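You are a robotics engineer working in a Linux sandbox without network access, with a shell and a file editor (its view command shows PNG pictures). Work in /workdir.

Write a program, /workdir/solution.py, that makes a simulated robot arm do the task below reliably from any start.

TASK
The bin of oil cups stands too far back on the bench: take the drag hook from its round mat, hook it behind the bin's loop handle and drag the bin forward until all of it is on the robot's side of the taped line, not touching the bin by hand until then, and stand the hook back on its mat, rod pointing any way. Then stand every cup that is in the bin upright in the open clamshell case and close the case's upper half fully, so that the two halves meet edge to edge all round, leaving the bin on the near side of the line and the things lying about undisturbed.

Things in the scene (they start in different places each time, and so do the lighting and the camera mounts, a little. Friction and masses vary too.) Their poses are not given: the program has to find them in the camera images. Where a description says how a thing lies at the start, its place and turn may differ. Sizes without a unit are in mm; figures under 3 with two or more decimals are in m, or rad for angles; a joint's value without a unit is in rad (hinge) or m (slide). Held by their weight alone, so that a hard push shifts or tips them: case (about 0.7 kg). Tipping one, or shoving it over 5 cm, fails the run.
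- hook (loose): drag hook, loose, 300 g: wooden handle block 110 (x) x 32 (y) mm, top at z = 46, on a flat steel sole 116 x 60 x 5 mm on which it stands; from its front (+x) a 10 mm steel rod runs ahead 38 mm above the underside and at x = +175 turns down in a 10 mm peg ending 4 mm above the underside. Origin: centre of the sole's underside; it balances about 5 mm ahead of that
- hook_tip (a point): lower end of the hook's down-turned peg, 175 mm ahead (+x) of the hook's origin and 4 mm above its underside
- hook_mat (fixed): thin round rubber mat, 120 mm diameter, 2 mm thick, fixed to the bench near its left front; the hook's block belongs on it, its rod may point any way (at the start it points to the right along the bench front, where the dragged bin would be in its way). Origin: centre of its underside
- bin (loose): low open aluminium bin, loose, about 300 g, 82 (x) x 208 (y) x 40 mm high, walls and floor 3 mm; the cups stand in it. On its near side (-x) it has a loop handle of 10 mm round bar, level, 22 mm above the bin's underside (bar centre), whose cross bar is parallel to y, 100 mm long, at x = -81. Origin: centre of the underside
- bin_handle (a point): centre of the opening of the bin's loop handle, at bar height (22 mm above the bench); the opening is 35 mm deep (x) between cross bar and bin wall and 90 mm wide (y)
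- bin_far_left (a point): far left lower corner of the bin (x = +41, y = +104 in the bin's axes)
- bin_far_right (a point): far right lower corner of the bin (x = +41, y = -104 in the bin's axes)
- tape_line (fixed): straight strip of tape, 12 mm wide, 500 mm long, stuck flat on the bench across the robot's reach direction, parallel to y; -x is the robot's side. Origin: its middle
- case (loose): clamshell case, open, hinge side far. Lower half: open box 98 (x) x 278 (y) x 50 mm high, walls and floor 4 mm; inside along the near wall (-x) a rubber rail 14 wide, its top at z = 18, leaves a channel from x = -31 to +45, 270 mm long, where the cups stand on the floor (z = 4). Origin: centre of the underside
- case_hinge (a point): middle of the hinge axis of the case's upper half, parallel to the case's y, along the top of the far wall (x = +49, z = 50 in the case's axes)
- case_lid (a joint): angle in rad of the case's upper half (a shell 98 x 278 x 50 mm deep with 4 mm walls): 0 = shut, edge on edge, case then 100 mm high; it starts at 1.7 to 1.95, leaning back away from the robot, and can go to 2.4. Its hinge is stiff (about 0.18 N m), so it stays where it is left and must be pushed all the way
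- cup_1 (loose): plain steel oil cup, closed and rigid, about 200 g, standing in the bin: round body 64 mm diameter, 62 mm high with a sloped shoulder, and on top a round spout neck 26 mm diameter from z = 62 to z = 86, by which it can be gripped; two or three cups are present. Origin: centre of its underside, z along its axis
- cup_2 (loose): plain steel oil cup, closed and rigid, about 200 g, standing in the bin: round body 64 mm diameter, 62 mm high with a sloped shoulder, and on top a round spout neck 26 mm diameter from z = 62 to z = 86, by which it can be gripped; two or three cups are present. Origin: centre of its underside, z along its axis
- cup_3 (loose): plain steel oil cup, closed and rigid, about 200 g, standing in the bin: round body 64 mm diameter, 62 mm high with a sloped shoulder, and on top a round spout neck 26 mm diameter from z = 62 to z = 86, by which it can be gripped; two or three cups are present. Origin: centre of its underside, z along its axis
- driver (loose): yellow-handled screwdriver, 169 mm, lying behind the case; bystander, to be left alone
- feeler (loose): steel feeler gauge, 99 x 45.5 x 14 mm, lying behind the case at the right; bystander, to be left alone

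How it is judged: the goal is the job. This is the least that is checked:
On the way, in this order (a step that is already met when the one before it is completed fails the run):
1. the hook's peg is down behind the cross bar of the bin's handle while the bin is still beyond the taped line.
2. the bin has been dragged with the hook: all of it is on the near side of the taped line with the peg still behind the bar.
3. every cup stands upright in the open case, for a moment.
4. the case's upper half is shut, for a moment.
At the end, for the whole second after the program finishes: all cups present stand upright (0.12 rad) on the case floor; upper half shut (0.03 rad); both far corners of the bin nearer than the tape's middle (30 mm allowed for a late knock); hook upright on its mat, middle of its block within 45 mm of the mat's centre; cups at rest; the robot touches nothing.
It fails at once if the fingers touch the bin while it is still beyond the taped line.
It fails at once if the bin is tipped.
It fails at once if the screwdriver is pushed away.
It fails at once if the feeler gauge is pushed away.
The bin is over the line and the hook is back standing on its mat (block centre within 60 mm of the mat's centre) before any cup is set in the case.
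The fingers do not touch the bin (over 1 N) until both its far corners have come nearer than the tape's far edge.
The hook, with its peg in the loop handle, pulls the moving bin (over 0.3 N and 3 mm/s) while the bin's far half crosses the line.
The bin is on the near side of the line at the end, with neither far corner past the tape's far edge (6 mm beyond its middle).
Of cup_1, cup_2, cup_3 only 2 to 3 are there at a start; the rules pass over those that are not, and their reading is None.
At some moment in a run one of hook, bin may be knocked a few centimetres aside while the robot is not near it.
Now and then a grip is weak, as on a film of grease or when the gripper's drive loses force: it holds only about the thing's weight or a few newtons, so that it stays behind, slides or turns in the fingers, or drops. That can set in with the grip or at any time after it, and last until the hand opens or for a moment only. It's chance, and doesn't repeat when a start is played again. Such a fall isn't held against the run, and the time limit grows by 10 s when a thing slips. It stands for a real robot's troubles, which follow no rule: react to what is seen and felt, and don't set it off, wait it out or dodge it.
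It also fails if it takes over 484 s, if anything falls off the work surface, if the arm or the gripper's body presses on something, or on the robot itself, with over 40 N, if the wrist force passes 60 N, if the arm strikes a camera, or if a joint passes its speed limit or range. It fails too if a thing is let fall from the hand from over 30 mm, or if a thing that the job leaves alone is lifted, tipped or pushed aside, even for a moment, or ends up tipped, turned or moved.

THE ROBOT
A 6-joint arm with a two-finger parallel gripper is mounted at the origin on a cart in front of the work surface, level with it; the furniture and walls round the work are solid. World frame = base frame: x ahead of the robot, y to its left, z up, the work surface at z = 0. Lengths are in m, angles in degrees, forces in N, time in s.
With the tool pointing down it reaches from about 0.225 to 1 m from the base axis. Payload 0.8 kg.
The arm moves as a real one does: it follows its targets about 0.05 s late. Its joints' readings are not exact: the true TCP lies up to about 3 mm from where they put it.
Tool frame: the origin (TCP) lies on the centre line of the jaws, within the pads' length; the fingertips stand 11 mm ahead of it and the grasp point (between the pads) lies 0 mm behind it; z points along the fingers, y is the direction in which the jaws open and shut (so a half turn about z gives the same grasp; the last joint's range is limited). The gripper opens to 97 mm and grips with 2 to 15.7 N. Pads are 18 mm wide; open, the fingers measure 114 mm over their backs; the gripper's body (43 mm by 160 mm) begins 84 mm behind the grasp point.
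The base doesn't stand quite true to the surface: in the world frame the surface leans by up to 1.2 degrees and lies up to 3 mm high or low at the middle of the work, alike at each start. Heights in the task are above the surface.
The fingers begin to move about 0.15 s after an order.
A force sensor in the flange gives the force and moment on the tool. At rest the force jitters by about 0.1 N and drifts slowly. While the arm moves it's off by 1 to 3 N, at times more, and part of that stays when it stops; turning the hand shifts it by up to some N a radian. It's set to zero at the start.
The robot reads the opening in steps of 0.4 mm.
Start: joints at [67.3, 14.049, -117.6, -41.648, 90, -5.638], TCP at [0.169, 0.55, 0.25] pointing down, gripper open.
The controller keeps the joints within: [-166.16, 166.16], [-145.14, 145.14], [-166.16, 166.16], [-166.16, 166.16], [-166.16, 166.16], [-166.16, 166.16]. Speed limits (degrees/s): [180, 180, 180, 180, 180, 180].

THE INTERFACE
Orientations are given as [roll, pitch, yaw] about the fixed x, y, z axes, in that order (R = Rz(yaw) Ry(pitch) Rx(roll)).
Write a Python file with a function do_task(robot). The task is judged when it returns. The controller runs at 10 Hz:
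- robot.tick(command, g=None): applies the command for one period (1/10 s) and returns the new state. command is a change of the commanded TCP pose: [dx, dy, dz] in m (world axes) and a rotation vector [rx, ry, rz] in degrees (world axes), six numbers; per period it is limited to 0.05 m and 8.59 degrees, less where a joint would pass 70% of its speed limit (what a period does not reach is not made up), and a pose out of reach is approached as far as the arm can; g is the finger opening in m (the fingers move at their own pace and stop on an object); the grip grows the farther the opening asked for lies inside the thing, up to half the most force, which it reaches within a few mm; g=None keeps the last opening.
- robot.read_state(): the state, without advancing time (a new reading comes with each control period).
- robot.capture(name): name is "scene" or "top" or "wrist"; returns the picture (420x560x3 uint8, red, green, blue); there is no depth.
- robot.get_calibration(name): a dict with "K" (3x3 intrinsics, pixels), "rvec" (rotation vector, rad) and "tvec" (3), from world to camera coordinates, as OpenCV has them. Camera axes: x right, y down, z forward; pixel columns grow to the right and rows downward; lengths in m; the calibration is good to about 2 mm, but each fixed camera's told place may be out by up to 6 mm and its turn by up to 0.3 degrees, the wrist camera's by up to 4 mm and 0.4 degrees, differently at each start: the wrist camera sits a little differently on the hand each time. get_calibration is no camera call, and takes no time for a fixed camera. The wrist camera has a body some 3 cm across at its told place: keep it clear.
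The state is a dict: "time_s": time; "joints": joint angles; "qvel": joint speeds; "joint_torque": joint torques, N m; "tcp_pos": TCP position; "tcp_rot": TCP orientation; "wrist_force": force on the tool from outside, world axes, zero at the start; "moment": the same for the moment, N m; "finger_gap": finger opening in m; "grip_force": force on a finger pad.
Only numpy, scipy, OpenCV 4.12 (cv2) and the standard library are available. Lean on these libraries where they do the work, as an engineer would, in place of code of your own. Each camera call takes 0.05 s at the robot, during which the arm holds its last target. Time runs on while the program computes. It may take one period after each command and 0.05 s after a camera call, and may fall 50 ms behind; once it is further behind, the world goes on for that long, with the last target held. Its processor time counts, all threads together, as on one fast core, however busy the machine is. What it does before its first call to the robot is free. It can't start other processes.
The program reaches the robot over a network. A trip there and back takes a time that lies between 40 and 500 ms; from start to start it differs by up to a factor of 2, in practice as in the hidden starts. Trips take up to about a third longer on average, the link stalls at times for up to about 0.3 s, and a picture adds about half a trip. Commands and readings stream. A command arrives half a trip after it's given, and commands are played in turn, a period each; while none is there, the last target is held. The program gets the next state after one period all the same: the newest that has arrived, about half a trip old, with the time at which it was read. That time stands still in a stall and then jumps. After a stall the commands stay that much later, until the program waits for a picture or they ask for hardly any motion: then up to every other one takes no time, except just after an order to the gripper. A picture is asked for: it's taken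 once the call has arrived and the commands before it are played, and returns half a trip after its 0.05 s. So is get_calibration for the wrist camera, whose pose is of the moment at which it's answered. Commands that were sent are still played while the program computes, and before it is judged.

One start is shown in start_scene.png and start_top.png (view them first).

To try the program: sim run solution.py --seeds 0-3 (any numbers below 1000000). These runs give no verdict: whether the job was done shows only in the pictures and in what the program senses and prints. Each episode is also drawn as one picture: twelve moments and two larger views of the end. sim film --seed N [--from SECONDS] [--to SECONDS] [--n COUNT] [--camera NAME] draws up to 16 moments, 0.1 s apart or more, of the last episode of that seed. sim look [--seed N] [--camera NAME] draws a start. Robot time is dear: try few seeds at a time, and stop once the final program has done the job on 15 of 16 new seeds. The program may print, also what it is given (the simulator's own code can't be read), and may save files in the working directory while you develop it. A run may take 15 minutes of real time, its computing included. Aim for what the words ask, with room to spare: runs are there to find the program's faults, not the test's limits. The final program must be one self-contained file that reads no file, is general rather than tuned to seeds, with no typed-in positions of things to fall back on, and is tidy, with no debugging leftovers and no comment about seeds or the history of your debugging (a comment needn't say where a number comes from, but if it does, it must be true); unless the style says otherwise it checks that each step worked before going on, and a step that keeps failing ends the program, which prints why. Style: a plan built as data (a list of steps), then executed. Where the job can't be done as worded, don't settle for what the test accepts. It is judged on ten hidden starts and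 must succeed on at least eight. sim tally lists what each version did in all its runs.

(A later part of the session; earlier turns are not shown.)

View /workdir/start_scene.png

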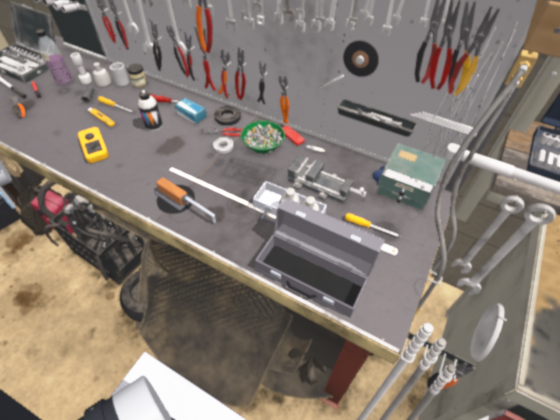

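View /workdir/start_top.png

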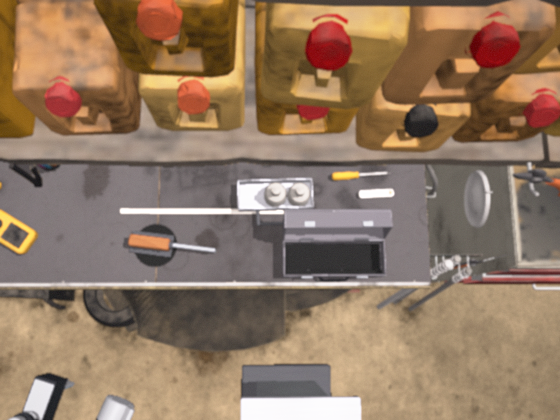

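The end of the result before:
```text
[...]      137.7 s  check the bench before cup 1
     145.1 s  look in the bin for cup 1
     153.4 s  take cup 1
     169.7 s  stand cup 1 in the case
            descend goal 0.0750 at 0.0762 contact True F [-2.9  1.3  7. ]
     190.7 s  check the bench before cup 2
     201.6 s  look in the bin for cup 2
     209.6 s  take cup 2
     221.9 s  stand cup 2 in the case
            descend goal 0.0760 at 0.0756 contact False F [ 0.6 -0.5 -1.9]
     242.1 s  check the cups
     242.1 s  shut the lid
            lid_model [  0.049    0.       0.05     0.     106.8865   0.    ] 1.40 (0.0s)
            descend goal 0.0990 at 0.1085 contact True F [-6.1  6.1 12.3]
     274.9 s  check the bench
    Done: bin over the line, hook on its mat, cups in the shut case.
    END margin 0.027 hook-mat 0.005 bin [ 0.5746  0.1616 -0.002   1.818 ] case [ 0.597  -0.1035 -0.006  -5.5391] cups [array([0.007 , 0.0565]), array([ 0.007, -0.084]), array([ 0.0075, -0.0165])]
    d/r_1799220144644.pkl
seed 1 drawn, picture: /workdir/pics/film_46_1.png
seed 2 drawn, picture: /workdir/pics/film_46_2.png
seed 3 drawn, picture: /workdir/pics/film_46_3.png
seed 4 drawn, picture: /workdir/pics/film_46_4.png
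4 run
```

```bash
cd /workdir && cat -n solution.py | sed -n 1,520p
```

```bash
cd /workdir && cat -n solution.py | sed -n 521,1100p
```

```bash
cd /workdir && cat harness.txt drop.txt dv.py lg.py ed.py; ls; sim tally
```

```text
     1	"""Drag the bin over the line with the hook, move its cups into the case, shut the case.
     2	
     3	Things are found by fitting edge models of their known shapes to the pictures: roughly
     4	in the two fixed cameras, exactly in the wrist camera. The job itself is the list PLAN
     5	at the end of the file. A pose is (x, y, z, roll, pitch, yaw), in m and degrees.
     6	"""
     7	import copy
     8	import itertools
     9	from dataclasses import dataclass
    10	from typing import Callable, Optional
    11	
    12	import cv2
    13	import numpy as np
    14	from scipy.spatial.transform import Rotation
    15	
    16	PERIOD = 0.1
    17	FULLY_OPEN = 0.097
    18	FINGERTIP = 0.011                       # how far the fingertips stand ahead of the TCP
    19	PAD_HALF_WIDTH = 0.009
    20	WRIST_RANGE = 158.0                     # part of the last joint's range that is used
    21	
    22	HOOK_WIDTH = 0.032
    23	HOOK_GRIP = np.array([0.005, 0.0, 0.022])       # TCP in the hook's frame
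    24	PEG_TIP = np.array([0.175, 0.0, 0.004])
    25	PEG_CLEARANCE = 0.005                   # peg tip above the bench while dragging
    26	ROD_DIP = 1.5                           # keeps the peg low behind the bar and the sole off the bench
    27	BIN_FAR_CORNERS = np.array([[0.041, 0.104, 0.0], [0.041, -0.104, 0.0]])
    28	BIN_NEAR_CORNERS = BIN_FAR_CORNERS * (-1, 1, 1)
    29	PEG_IN_LOOP_X, PEG_AT_BAR_X = -0.0585, -0.071   # in the bin's frame
    30	FRICTION_CENTRE_X = -0.015              # a pull loads the bin's near edge more than its far edge
    31	MAT_RADIUS, MAT_THICKNESS = 0.060, 0.002
    32	TAPE_HALF_WIDTH = 0.006
    33	DRAG_MARGIN, LEAST_MARGIN = 0.026, 0.006        # bin's far corners to the tape's near edge
    34	DRAG_STRIDE = 0.021
    35	
    36	NECK_WIDTH = 0.026
    37	CUP_SHOULDER = (0.0255, 0.049)          # the cup's profile, as (radius, z)
    38	CUP_BODY = [(0.031, 0.0), (0.032, 0.004), (0.032, 0.032), (0.028, 0.049), (0.024, 0.054), (0.013, 0.062)]
    39	CUP_NECK = [(0.013, 0.062), (0.013, 0.086)]
    40	CUP_GRIP_Z, CUP_MIDDLE = 0.077, 0.04
    41	BIN_FLOOR, CASE_FLOOR = 0.003, 0.004
    42	CHANNEL_X = 0.007
    43	CASE_SLOTS_Y = (-0.082, 0.0, 0.082)
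    44	HINGE = (0.049, 0.0, 0.050)
    45	LID_LENGTH, LID_DEPTH = 0.098, 0.050
    46	
    47	
    48	class Trouble(Exception):
    49	    """A step did not work; the plan goes back and tries again."""
    50	
    51	
    52	class Slip(Trouble):
    53	    """The thing in the hand has moved in the fingers or left them."""
    54	
    55	
    56	# ------------------------------------------------------------------ geometry
    57	
    58	def pose_of(position=(0, 0, 0), roll=0.0, pitch=0.0, yaw=0.0):
    59	    return np.array([*position, roll, pitch, yaw], float)
    60	
    61	
    62	def pointing_down(position, yaw):
    63	    return pose_of(position, 180.0, 0.0, yaw)
    64	
    65	
    66	def rotation(pose):
    67	    return Rotation.from_euler("xyz", np.asarray(pose)[..., 3:], degrees=True)
    68	
    69	
    70	def matrix(pose):
    71	    T = np.eye(4)
    72	    T[:3, :3], T[:3, 3] = rotation(pose).as_matrix(), pose[:3]
    73	    return T
    74	
    75	
    76	def to_world(pose, points):
    77	    return rotation(pose).apply(points) + pose[:3]
    78	
    79	
    80	def to_local(pose, points):
    81	    return rotation(pose).inv().apply(np.asarray(points) - pose[:3])
    82	
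    83	
    84	def wrap(angle):
    85	    return (angle + 180.0) % 360.0 - 180.0
    86	
    87	
    88	def apart(a, b):
    89	    """Horizontal distance between two points or poses."""
    90	    return float(np.hypot(a[0] - b[0], a[1] - b[1]))
    91	
    92	
    93	def passing_right(point, centre, radius):
    94	    """The leftmost heading from point that passes to the right of a circle. Headings are in rad
    95	    from straight towards the robot, positive to the left (+y)."""
    96	    bearing = np.arctan2(centre[1] - point[1], point[0] - centre[0])
    97	    return bearing - np.arcsin(min(1.0, radius / apart(point, centre)))
    98	
    99	
   100	# ------------------------------------------------------------------ edge models
   101	# An edge sample is a row (point, direction in which the picture's level drops). A model
   102	# maps the camera's place in the thing's frame to a list of (samples, colour channel).
   103	
   104	def edge(a, b, outward, step=0.005):
   105	    a, b = np.array(a, float), np.array(b, float)
   106	    n = max(2, int(np.linalg.norm(b - a) / step))
   107	    t = (np.arange(n)[:, None] + 0.5) / n
   108	    return np.hstack([a + t * (b - a), np.tile(outward, (n, 1))])
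   109	
   110	
   111	def rectangle(hx, hy, z, sign=1):
   112	    sides = [edge((s * hx, -hy, z), (s * hx, hy, z), (s * sign, 0, 0)) for s in (-1, 1)]
   113	    ends = [edge((-hx, s * hy, z), (hx, s * hy, z), (0, s * sign, 0), 0.003) for s in (-1, 1)]
   114	    return np.vstack(sides + ends)
   115	
   116	
   117	def circle(radius, z, n, sign=1):
   118	    a = np.linspace(0, 2 * np.pi, n, endpoint=False)
   119	    radial = np.c_[np.cos(a), np.sin(a), np.zeros(n)]
   120	    return np.hstack([radius * radial + (0, 0, z), sign * radial])
   121	
   122	
   123	def box_outline(low, high, eye, step, rounding=0.0):
   124	    """The edges that bound the picture of a box with rounded edges."""
   125	    ends, rows = np.array([np.add(low, rounding), np.subtract(high, rounding)]), []
   126	    for (i, j), si, sj in itertools.product(((0, 1), (0, 2), (1, 2)), (0, 1), (0, 1)):
   127	        facing = [(2 * s - 1) * (eye[k] - ends[s, k]) > 0 for k, s in ((i, si), (j, sj))]
   128	        if facing[0] != facing[1]:
   129	            a, b = ends.copy()
   130	            a[i], a[j] = b[i], b[j] = ends[si, i], ends[sj, j]
   131	            outward = np.cross(b - a, eye - a)
   132	            outward *= np.sign(outward @ (a - ends.mean(axis=0))) / np.linalg.norm(outward)
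   133	            rows.append(edge(a + rounding * outward, b + rounding * outward, outward, step))
   134	    return np.vstack(rows)
   135	
   136	
   137	def cylinder_outline(a, b, radius, eye, step=0.005):
   138	    """The two straight sides of the picture of a cylinder."""
   139	    a, b = np.array(a, float), np.array(b, float)
   140	    across = np.cross(b - a, eye - a)
   141	    across /= np.linalg.norm(across)
   142	    return np.vstack([edge(a + radius * n, b + radius * n, n, step) for n in (across, -across)])
   143	
   144	
   145	def pad_model(gap):
   146	    def model(eye):
   147	        pads = [box_outline((-0.0083, y, -0.040), (0.0083, y + 0.003, 0.0095), eye, 0.002)
   148	                for y in (gap / 2, -gap / 2 - 0.003)]
   149	        return [(np.vstack(pads), "cool")]
   150	    return model
   151	
   152	
   153	def tape_model(eye):
   154	    return [(rectangle(TAPE_HALF_WIDTH, 0.25, 0.0), "grey")]
   155	
   156	
   157	def mat_model(eye):
   158	    return [(circle(MAT_RADIUS, MAT_THICKNESS, 60, -1), "grey")]
   159	
   160	
   161	def hook_model(eye):
   162	    """The wooden block, the rod, and both ends of the dark collar between them."""
   163	    block = box_outline((-0.055, -0.016, 0.005), (0.055, 0.016, 0.046), eye, 0.003, 0.006)
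   164	    wood = [block[block[:, 0] < 0.048], edge((0.0545, -0.006, 0.046), (0.0545, 0.006, 0.046), (1, 0, 0), 0.001)]
   165	    steel = [cylinder_outline((0.070, 0, 0.038), (0.175, 0, 0.038), 0.0045, eye),
   166	             edge((0.0655, -0.004, 0.043), (0.0655, 0.004, 0.043), (-1, 0, 0), 0.0007)]
   167	    return [(np.vstack(wood), "warm"), (np.vstack(steel), "grey")]
   168	
   169	
   170	def bin_model(eye):
   171	    return [(rectangle(0.041, 0.104, 0.040), "grey")]
   172	
   173	
   174	def bin_rim_model(eye):
   175	    """Both edges of the bin's thin bright rim, which only the wrist camera tells apart."""
   176	    return [(np.vstack([rectangle(0.041, 0.104, 0.040), rectangle(0.038, 0.101, 0.040, -1)]), "grey")]
   177	
   178	
   179	def case_model(eye):
   180	    """The lower half: its rim, and what can be seen of the dark floor and rail."""
   181	    floor = rectangle(0.045, 0.135, CASE_FLOOR, -1)
   182	    floor[floor[:, 0] < -0.031, 2] = 0.018
   183	    at_rim = floor[:, :3] + (eye - floor[:, :3]) * (0.050 - floor[:, 2:3]) / (eye[2] - floor[:, 2:3])
   184	    floor = floor[(np.abs(at_rim[:, :2]) < (0.045, 0.135)).all(axis=1)]
   185	    outside = rectangle(0.049, 0.139, 0.050)
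   186	    rim = np.vstack([rectangle(0.045, 0.135, 0.050, -1), outside[outside[:, 3] <= 0]])
   187	    return [(np.vstack([rim, floor]), "grey")]
   188	
   189	
   190	def lid_model(eye):
   191	    """The front wall of the upper half, which faces up while it is open; origin at the hinge."""
   192	    x = -LID_LENGTH
   193	    sides = [edge((x, -0.139, z), (x, 0.139, z), (0, 0, s)) for z, s in ((0, -1), (LID_DEPTH, 1))]
   194	    ends = [edge((x, s * 0.139, 0), (x, s * 0.139, LID_DEPTH), (0, s, 0), 0.002) for s in (-1, 1)]
   195	    return [(np.vstack(sides + ends), "grey")]
   196	
   197	
   198	def cup_outline(eye):
   199	    """The edge of a cup's picture: that of its body and of its neck, where they do not overlap."""
   200	    ahead = -eye / np.linalg.norm(eye)
   201	    sideways = np.linalg.svd(ahead[None])[2][1:]
   202	    hulls, rows = [], []
   203	    for profile in (CUP_BODY, CUP_NECK):
   204	        points = np.vstack([circle(radius, z, 32)[:, :3] for radius, z in profile])
   205	        flat = (points - eye) @ sideways.T / ((points - eye) @ ahead)[:, None]
   206	        order = cv2.convexHull(flat.astype(np.float32), returnPoints=False).ravel()
   207	        hulls.append(np.hstack([flat, points])[np.r_[order, order[0]]])
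   208	    for hull, other in (hulls, hulls[::-1]):
   209	        along = np.r_[0, np.cumsum(np.linalg.norm(np.diff(hull[:, :2], axis=0), axis=1))]
   210	        at = np.arange(0, along[-1], 0.003 / np.linalg.norm(eye))
   211	        samples = np.column_stack([np.interp(at, along, column) for column in hull.T])
   212	        normals = np.gradient(samples[:, :2], axis=0)[:, ::-1] * (1, -1)
   213	        normals *= np.sign(np.sum(normals * (samples[:, :2] - samples[:, :2].mean(axis=0))))
   214	        normals /= np.linalg.norm(normals, axis=1, keepdims=True)
   215	        free = [cv2.pointPolygonTest(np.float32(other[:, :2]), tuple(p), False) < 0 for p in samples[:, :2]]
   216	        rows.append(np.hstack([samples[:, 2:], normals @ sideways])[free])
   217	    return np.vstack(rows)
   218	
   219	
   220	def cup_model(eye):
   221	    """The bright top of an upright cup's neck, and its shoulder."""
   222	    return [(np.vstack([circle(*CUP_NECK[-1], 37), circle(*CUP_SHOULDER, 47)]), "grey")]
   223	
   224	
   225	def cup_in_bin_model(eye):
   226	    """The cup's tint shows against the bin even where a shadow hides its top."""
   227	    return cup_model(eye) + [(cup_outline(eye), "yellow")]
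   228	
   229	
   230	def cup_in_case_model(eye):
   231	    return cup_model(eye) + [(cup_outline(eye), "grey")]
   232	
   233	
   234	def fallen_cup_model(eye):
   235	    """A cup at any tilt and against any background; the origin is CUP_MIDDLE up its axis."""
   236	    middle = np.array([0, 0, CUP_MIDDLE, 0, 0, 0])
   237	    outline = cup_outline(eye + middle[:3]) - middle
   238	    end = circle(*(CUP_NECK[-1] if eye[2] > 0 else CUP_BODY[0]), 31) - middle
   239	    return [(np.vstack([outline, end]), "either"), (outline, "yellow")]
   240	
   241	
   242	def group_model(members):
   243	    """One model, in the world frame, of several (model, pose)."""
   244	    def model(eye):
   245	        return [(np.hstack([to_world(pose, e[:, :3]), rotation(pose).apply(e[:, 3:])]), channel)
   246	                for member, pose in members for e, channel in member(to_local(pose, eye))]
   247	    return model
   248	
   249	
   250	# ------------------------------------------------------------------ model fitting
   251	
   252	class View:
   253	    """A picture with its camera: K, and the camera's pose as a matrix."""
   254	
   255	    CHANNELS = {
   256	        "grey": lambda r, g, b: (r + g + b) / 3,
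   257	        "either": lambda r, g, b: (r + g + b) / 3,      # a rise counts as much as a drop
   258	        "warm": lambda r, g, b: r - b,
   259	        "cool": lambda r, g, b: b - r,
   260	        "yellow": lambda r, g, b: 500 * np.log(((r + g) / 2 + 30) / (b + 30)),
   261	    }
   262	
   263	    def __init__(self, image, K, camera):
   264	        self.image, self.K, self.camera = image, K, camera
   265	        self.clear = np.ones(image.shape[:2], np.float32)
   266	        self._gradients = {}
   267	
   268	    def relative_to(self, pose):
   269	        """The same view, with the frame of pose as its world."""
   270	        view = copy.copy(self)
   271	        view.camera = np.linalg.inv(matrix(pose)) @ self.camera
   272	        return view
   273	
   274	    def eye(self, pose):
   275	        return to_local(pose, self.camera[:3, 3])
   276	
   277	    def project(self, points):
   278	        local = (points - self.camera[:3, 3]) @ (self.camera[:3, :3] @ self.K.T)
   279	        return local[..., :2] / np.maximum(local[..., 2:], 1e-3)
   280	
   281	    def hide(self, points):
   282	        """Leave out the part of the picture that a convex body covers."""
   283	        hull = cv2.convexHull(self.project(points).round().astype(np.int32))
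   284	        cv2.fillConvexPoly(self.clear, hull, 0.0)
   285	
   286	    def gradient(self, channel, blur):
   287	        if (channel, blur) not in self._gradients:
   288	            plane = self.CHANNELS[channel](*cv2.split(self.image.astype(np.float32)))
   289	            plane = cv2.GaussianBlur(plane, (0, 0), blur) * np.float32(2.5 * np.hypot(blur, 1.0))
   290	            rows, columns = np.gradient(plane)
   291	            self._gradients[channel, blur] = np.dstack([columns, rows]) * self.clear[..., None]
   292	        return self._gradients[channel, blur]
   293	
   294	    def drops(self, points, outward, channel, blur):
   295	        """Drop in level across each edge sample; the arrays are (poses, samples, 3)."""
   296	        uv = self.project(points)
   297	        across = self.project(points + 1e-3 * outward) - uv
   298	        slope = cv2.remap(self.gradient(channel, blur), uv.astype(np.float32), None, cv2.INTER_LINEAR)
   299	        along = slope[..., 0] * across[..., 0] + slope[..., 1] * across[..., 1]
   300	        along /= np.hypot(across[..., 0], across[..., 1]) + 1e-9
   301	        return np.abs(along) if channel == "either" else -along
   302	
   303	
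   304	def scores(model, views, poses, grain):
   305	    """How well the model's edges lie on the pictures' at each pose; grain is the detail, in m."""
   306	    turns = rotation(poses).as_matrix().transpose(0, 2, 1)
   307	    total, count = np.zeros(len(poses)), 0
   308	    for view in views:
   309	        eye = view.eye(poses.mean(axis=0))
   310	        blur = max(1, round(0.8 * grain * view.K[0, 0] / np.linalg.norm(eye)))
   311	        for edges, channel in model(eye):
   312	            edges = edges[::max(1, int(grain / 0.002))]
   313	            count += len(edges)
   314	            for first in range(0, len(poses), 500):
   315	                part = slice(first, first + 500)
   316	                points = edges[:, :3] @ turns[part] + poses[part, None, :3]
   317	                drops = view.drops(points, edges[:, 3:] @ turns[part], channel, blur)
   318	                total[part] += np.arcsinh(drops / 10).sum(axis=1)
   319	    return total / count
   320	
   321	
   322	def grid(axes):
   323	    return np.stack(np.meshgrid(*axes), axis=-1).reshape(-1, 6)
   324	
   325	
   326	def fit(model, views, guess, span, grain, finest=0.0005):
   327	    """The best pose within guess +- span, by ever finer grids, and its score."""
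   328	    best = np.array(guess, float)
   329	    low, high = best - span, best + span
   330	    radius = max(np.linalg.norm(e[:, :3], axis=1).max() for e, _ in model(views[0].eye(best)))
   331	    unit = np.repeat([1.0, np.degrees(1 / radius)], 3)
   332	    reach = np.ceil(span / (grain * unit))
   333	    while True:
   334	        for _ in range(6):
   335	            poses = grid([np.unique(np.clip(b + np.arange(-n, n + 1) * grain * u, lo, hi))
   336	                          for b, n, u, lo, hi in zip(best, reach, unit, low, high)])
   337	            values = scores(model, views, poses, grain)
   338	            best, before = poses[values.argmax()], best
   339	            reach = np.minimum(reach, 1 if np.count_nonzero(span) > 3 else 2)
   340	            if np.array_equal(best, before):
   341	                break
   342	        if grain <= finest:
   343	            return best, values.max()
   344	        grain /= 2
   345	
   346	
   347	def leeway(x=0.0, y=0.0, z=0.0, roll=0.0, pitch=0.0, yaw=0.0):
   348	    return np.array([x, y, z, roll, pitch, yaw])
   349	
   350	
   351	def find(name, model, views, guess, span, grain, least=1.0):
   352	    pose, score = fit(model, views, guess, span, grain)
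   353	    if score < least:
   354	        raise Trouble(f"cannot make out the {name} (score {score:.2f})")
   355	    return pose
   356	
   357	
   358	def find_cups(model, views, holder, centre, half_length, least):
   359	    """Poses, in the holder's frame, of the upright cups in a row along its y through centre."""
   360	    views = [view.relative_to(holder) for view in views]
   361	    rough = []
   362	    for y in np.linspace(-half_length, half_length, 7):
   363	        guess = pose_of(centre) + leeway(y=y)
   364	        rough.append(fit(model, views, guess, leeway(0.006, half_length / 6), 0.002, 0.002))
   365	    cups = []
   366	    for pose, _ in sorted(rough, key=lambda r: -r[1]):
   367	        if all(apart(pose, cup) > 0.055 for cup in cups):
   368	            cup, score = fit(model, views, pose, leeway(0.003, 0.003), 0.001)
   369	            if score > least:
   370	                tilted, _ = fit(model, views, cup, leeway(0.012, 0.012, 0.01, 15, 15), 0.003, 0.001)
   371	                if np.hypot(tilted[3], tilted[4]) < 5:
   372	                    cups.append(cup)
   373	    return cups
   374	
   375	
   376	def find_fallen_cup(views, centre, span, standing):
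   377	    """The best (pose, score) for a cup at any tilt within centre +- span, away from those standing."""
   378	    places = grid([np.arange(c - s, c + s + 1e-6, 0.01) for c, s in zip(centre, span)] + [0, 0, 0])
   379	    for cup in standing:
   380	        places = places[np.linalg.norm(places[:, :3] - cup - (0, 0, CUP_MIDDLE), axis=1) > 0.05]
   381	    rough = []
   382	    for tilt in range(10, 120, 20):
   383	        for azimuth in np.linspace(0, 360, int(18 * np.sin(np.radians(tilt))) + 1, endpoint=False):
   384	            poses = places + leeway(pitch=tilt, yaw=azimuth)
   385	            values = scores(fallen_cup_model, views, poses, 0.006)
   386	            rough.append((values.max(), poses[values.argmax()]))
   387	    rough.sort(key=lambda r: -r[0])
   388	    span = leeway(0.012, 0.012, 0.012, pitch=16, yaw=20)
   389	    return max((fit(fallen_cup_model, views, pose, span, 0.004, 0.001) for _, pose in rough[:6]), key=lambda f: f[1])
   390	
   391	
   392	# ------------------------------------------------------------------ the robot
   393	
   394	class Arm:
   395	    """Smooth moves of the commanded pose, the fingers, and guarded descents."""
   396	
   397	    def __init__(self, robot):
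   398	        self.robot = robot
   399	        self.state = robot.read_state()
   400	        self.pose = self.measured()
   401	        self.pose[3] %= 360.0
   402	        self.held_width = None
   403	
   404	    def measured(self):
   405	        return np.r_[self.state["tcp_pos"], self.state["tcp_rot"]]
   406	
   407	    def step_to(self, pose, opening=None):
   408	        turn = (rotation(pose) * rotation(self.pose).inv()).as_rotvec(degrees=True)
   409	        self.state = self.robot.tick([*(pose[:3] - self.pose[:3]), *turn], opening)
   410	        self.pose = np.array(pose)
   411	        if self.held_width and self.state["finger_gap"] < self.held_width - 0.008:
   412	            self.held_width = None
   413	            raise Slip("the thing slipped out of the fingers")
   414	
   415	    def wait(self, periods):
   416	        for _ in range(periods):
   417	            self.step_to(self.pose)
   418	
   419	    def settle(self):
   420	        """Return once the commands sent have been played and the arm is seen at rest."""
   421	        self.wait(2)
   422	        self.robot.get_calibration("wrist")     # answered only after the commands before it
   423	        for _ in range(10):
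   424	            self.wait(1)
   425	            if np.abs(self.state["qvel"]).max() < 0.7:
   426	                break
   427	
   428	    def follow(self, path, seconds):
   429	        """Go along path(s), s from 0 to 1, starting and ending gently."""
   430	        n = int(np.ceil(seconds / PERIOD)) + 2
   431	        for s in (1 - np.cos(np.linspace(0, np.pi, n + 1)[1:])) / 2:
   432	            self.step_to(path(s))
   433	
   434	    def move(self, goal, speed=0.2, pivot=(0, 0, 0)):
   435	        """Move so that the point pivot of the tool's frame goes in a straight line."""
   436	        start = self.pose
   437	        a, b = to_world(start, pivot), to_world(goal, pivot)
   438	
   439	        def path(s):
   440	            pose = start + s * (goal - start)
   441	            pose[:3] = a + s * (b - a) - rotation(pose).apply(pivot)
   442	            return pose
   443	
   444	        distance = max(np.linalg.norm(b - a), np.linalg.norm(goal[:3] - start[:3]))
   445	        self.follow(path, max(distance / speed, np.abs(goal[3:] - start[3:]).max() / (250 * speed)))
   446	
   447	    def move_exactly(self, goal, speed=0.2):
   448	        """Move, then take out what the readings say is left over."""
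   449	        self.move(goal, speed)
   450	        self.settle()
   451	        error = goal[:3] - self.state["tcp_pos"]
   452	        if np.linalg.norm(error) > 0.02:
   453	            raise Trouble("the arm did not get where it was sent")
   454	        self.pose[:3] -= error
   455	        self.step_to(goal)
   456	
   457	    def move_to_height(self, z, speed=0.1):
   458	        self.move(np.r_[self.pose[:2], z, self.pose[3:]], speed)
   459	
   460	    def travel(self, goal, height):
   461	        """Up to a safe height, across, and down to goal."""
   462	        height = max(height, goal[2])
   463	        if self.pose[2] < height - 0.02:
   464	            self.move_to_height(height, 0.15)
   465	        self.move(np.r_[goal[:2], height, goal[3:]])
   466	        if goal[2] < height:
   467	            self.move(goal, 0.15)
   468	
   469	    def descend(self, z, force, lead):
   470	        """Creep down to z, unless pushed back with force first; tells whether it was. Once the
   471	        command leads the reading by lead it only inches on, which bounds the force whatever
   472	        the link's delay."""
   473	        self.settle()
   474	        rest = self.state["wrist_force"][2]
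   475	        offset = self.pose[2] - self.state["tcp_pos"][2]
   476	        periods_at_goal = 0
   477	        for _ in range(200):
   478	            seen = self.state["tcp_pos"][2] + offset
   479	            if self.state["wrist_force"][2] - rest > force:
   480	                self.step_to(np.r_[self.pose[:2], seen, self.pose[3:]])
   481	                self.settle()
   482	                return True
   483	            lower = max(min(z, self.pose[2]), self.pose[2] - np.clip(self.pose[2] - seen + lead, 0.0001, lead / 4))
   484	            self.step_to(np.r_[self.pose[:2], lower, self.pose[3:]])
   485	            periods_at_goal += lower <= z
   486	            if periods_at_goal > 7:
   487	                break
   488	        return False
   489	
   490	    def set_fingers(self, opening):
   491	        self.held_width = None
   492	        self.step_to(self.pose, opening)
   493	        self.settle()
   494	        for _ in range(15):
   495	            gap = self.state["finger_gap"]
   496	            self.wait(3)
   497	            if abs(self.state["finger_gap"] - gap) < 0.0005:
   498	                break
   499	
   500	    def grip(self, name, width):
   501	        self.set_fingers(0.0)
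   502	        gap, force = self.state["finger_gap"], self.state["grip_force"]
   503	        if abs(gap - width) > 0.004 or force < 5.0:
   504	            self.set_fingers(width + 0.025)
   505	            raise Trouble(f"bad grip on the {name} ({gap * 1000:.0f} mm, {force:.1f} N)")
   506	        self.held_width = width
   507	
   508	    def ease_grip(self, force):
   509	        """Let the fingers out by steps until they press with no more than force."""
   510	        opening = self.state["finger_gap"] - 0.002
   511	        while self.state["grip_force"] > force and opening < self.held_width:
   512	            opening += 0.0004
   513	            self.step_to(self.pose, opening)
   514	            self.wait(2)
   515	            self.settle()
   516	
   517	    def reachable(self, position, yaw):
   518	        """The tool pointing down at position, turned as near to yaw as the last joint allows."""
   519	        bearing = np.degrees(np.arctan2(position[1], position[0]))
   520	        return pointing_down(position, bearing + np.clip(wrap(yaw - bearing), -WRIST_RANGE, WRIST_RANGE))
```

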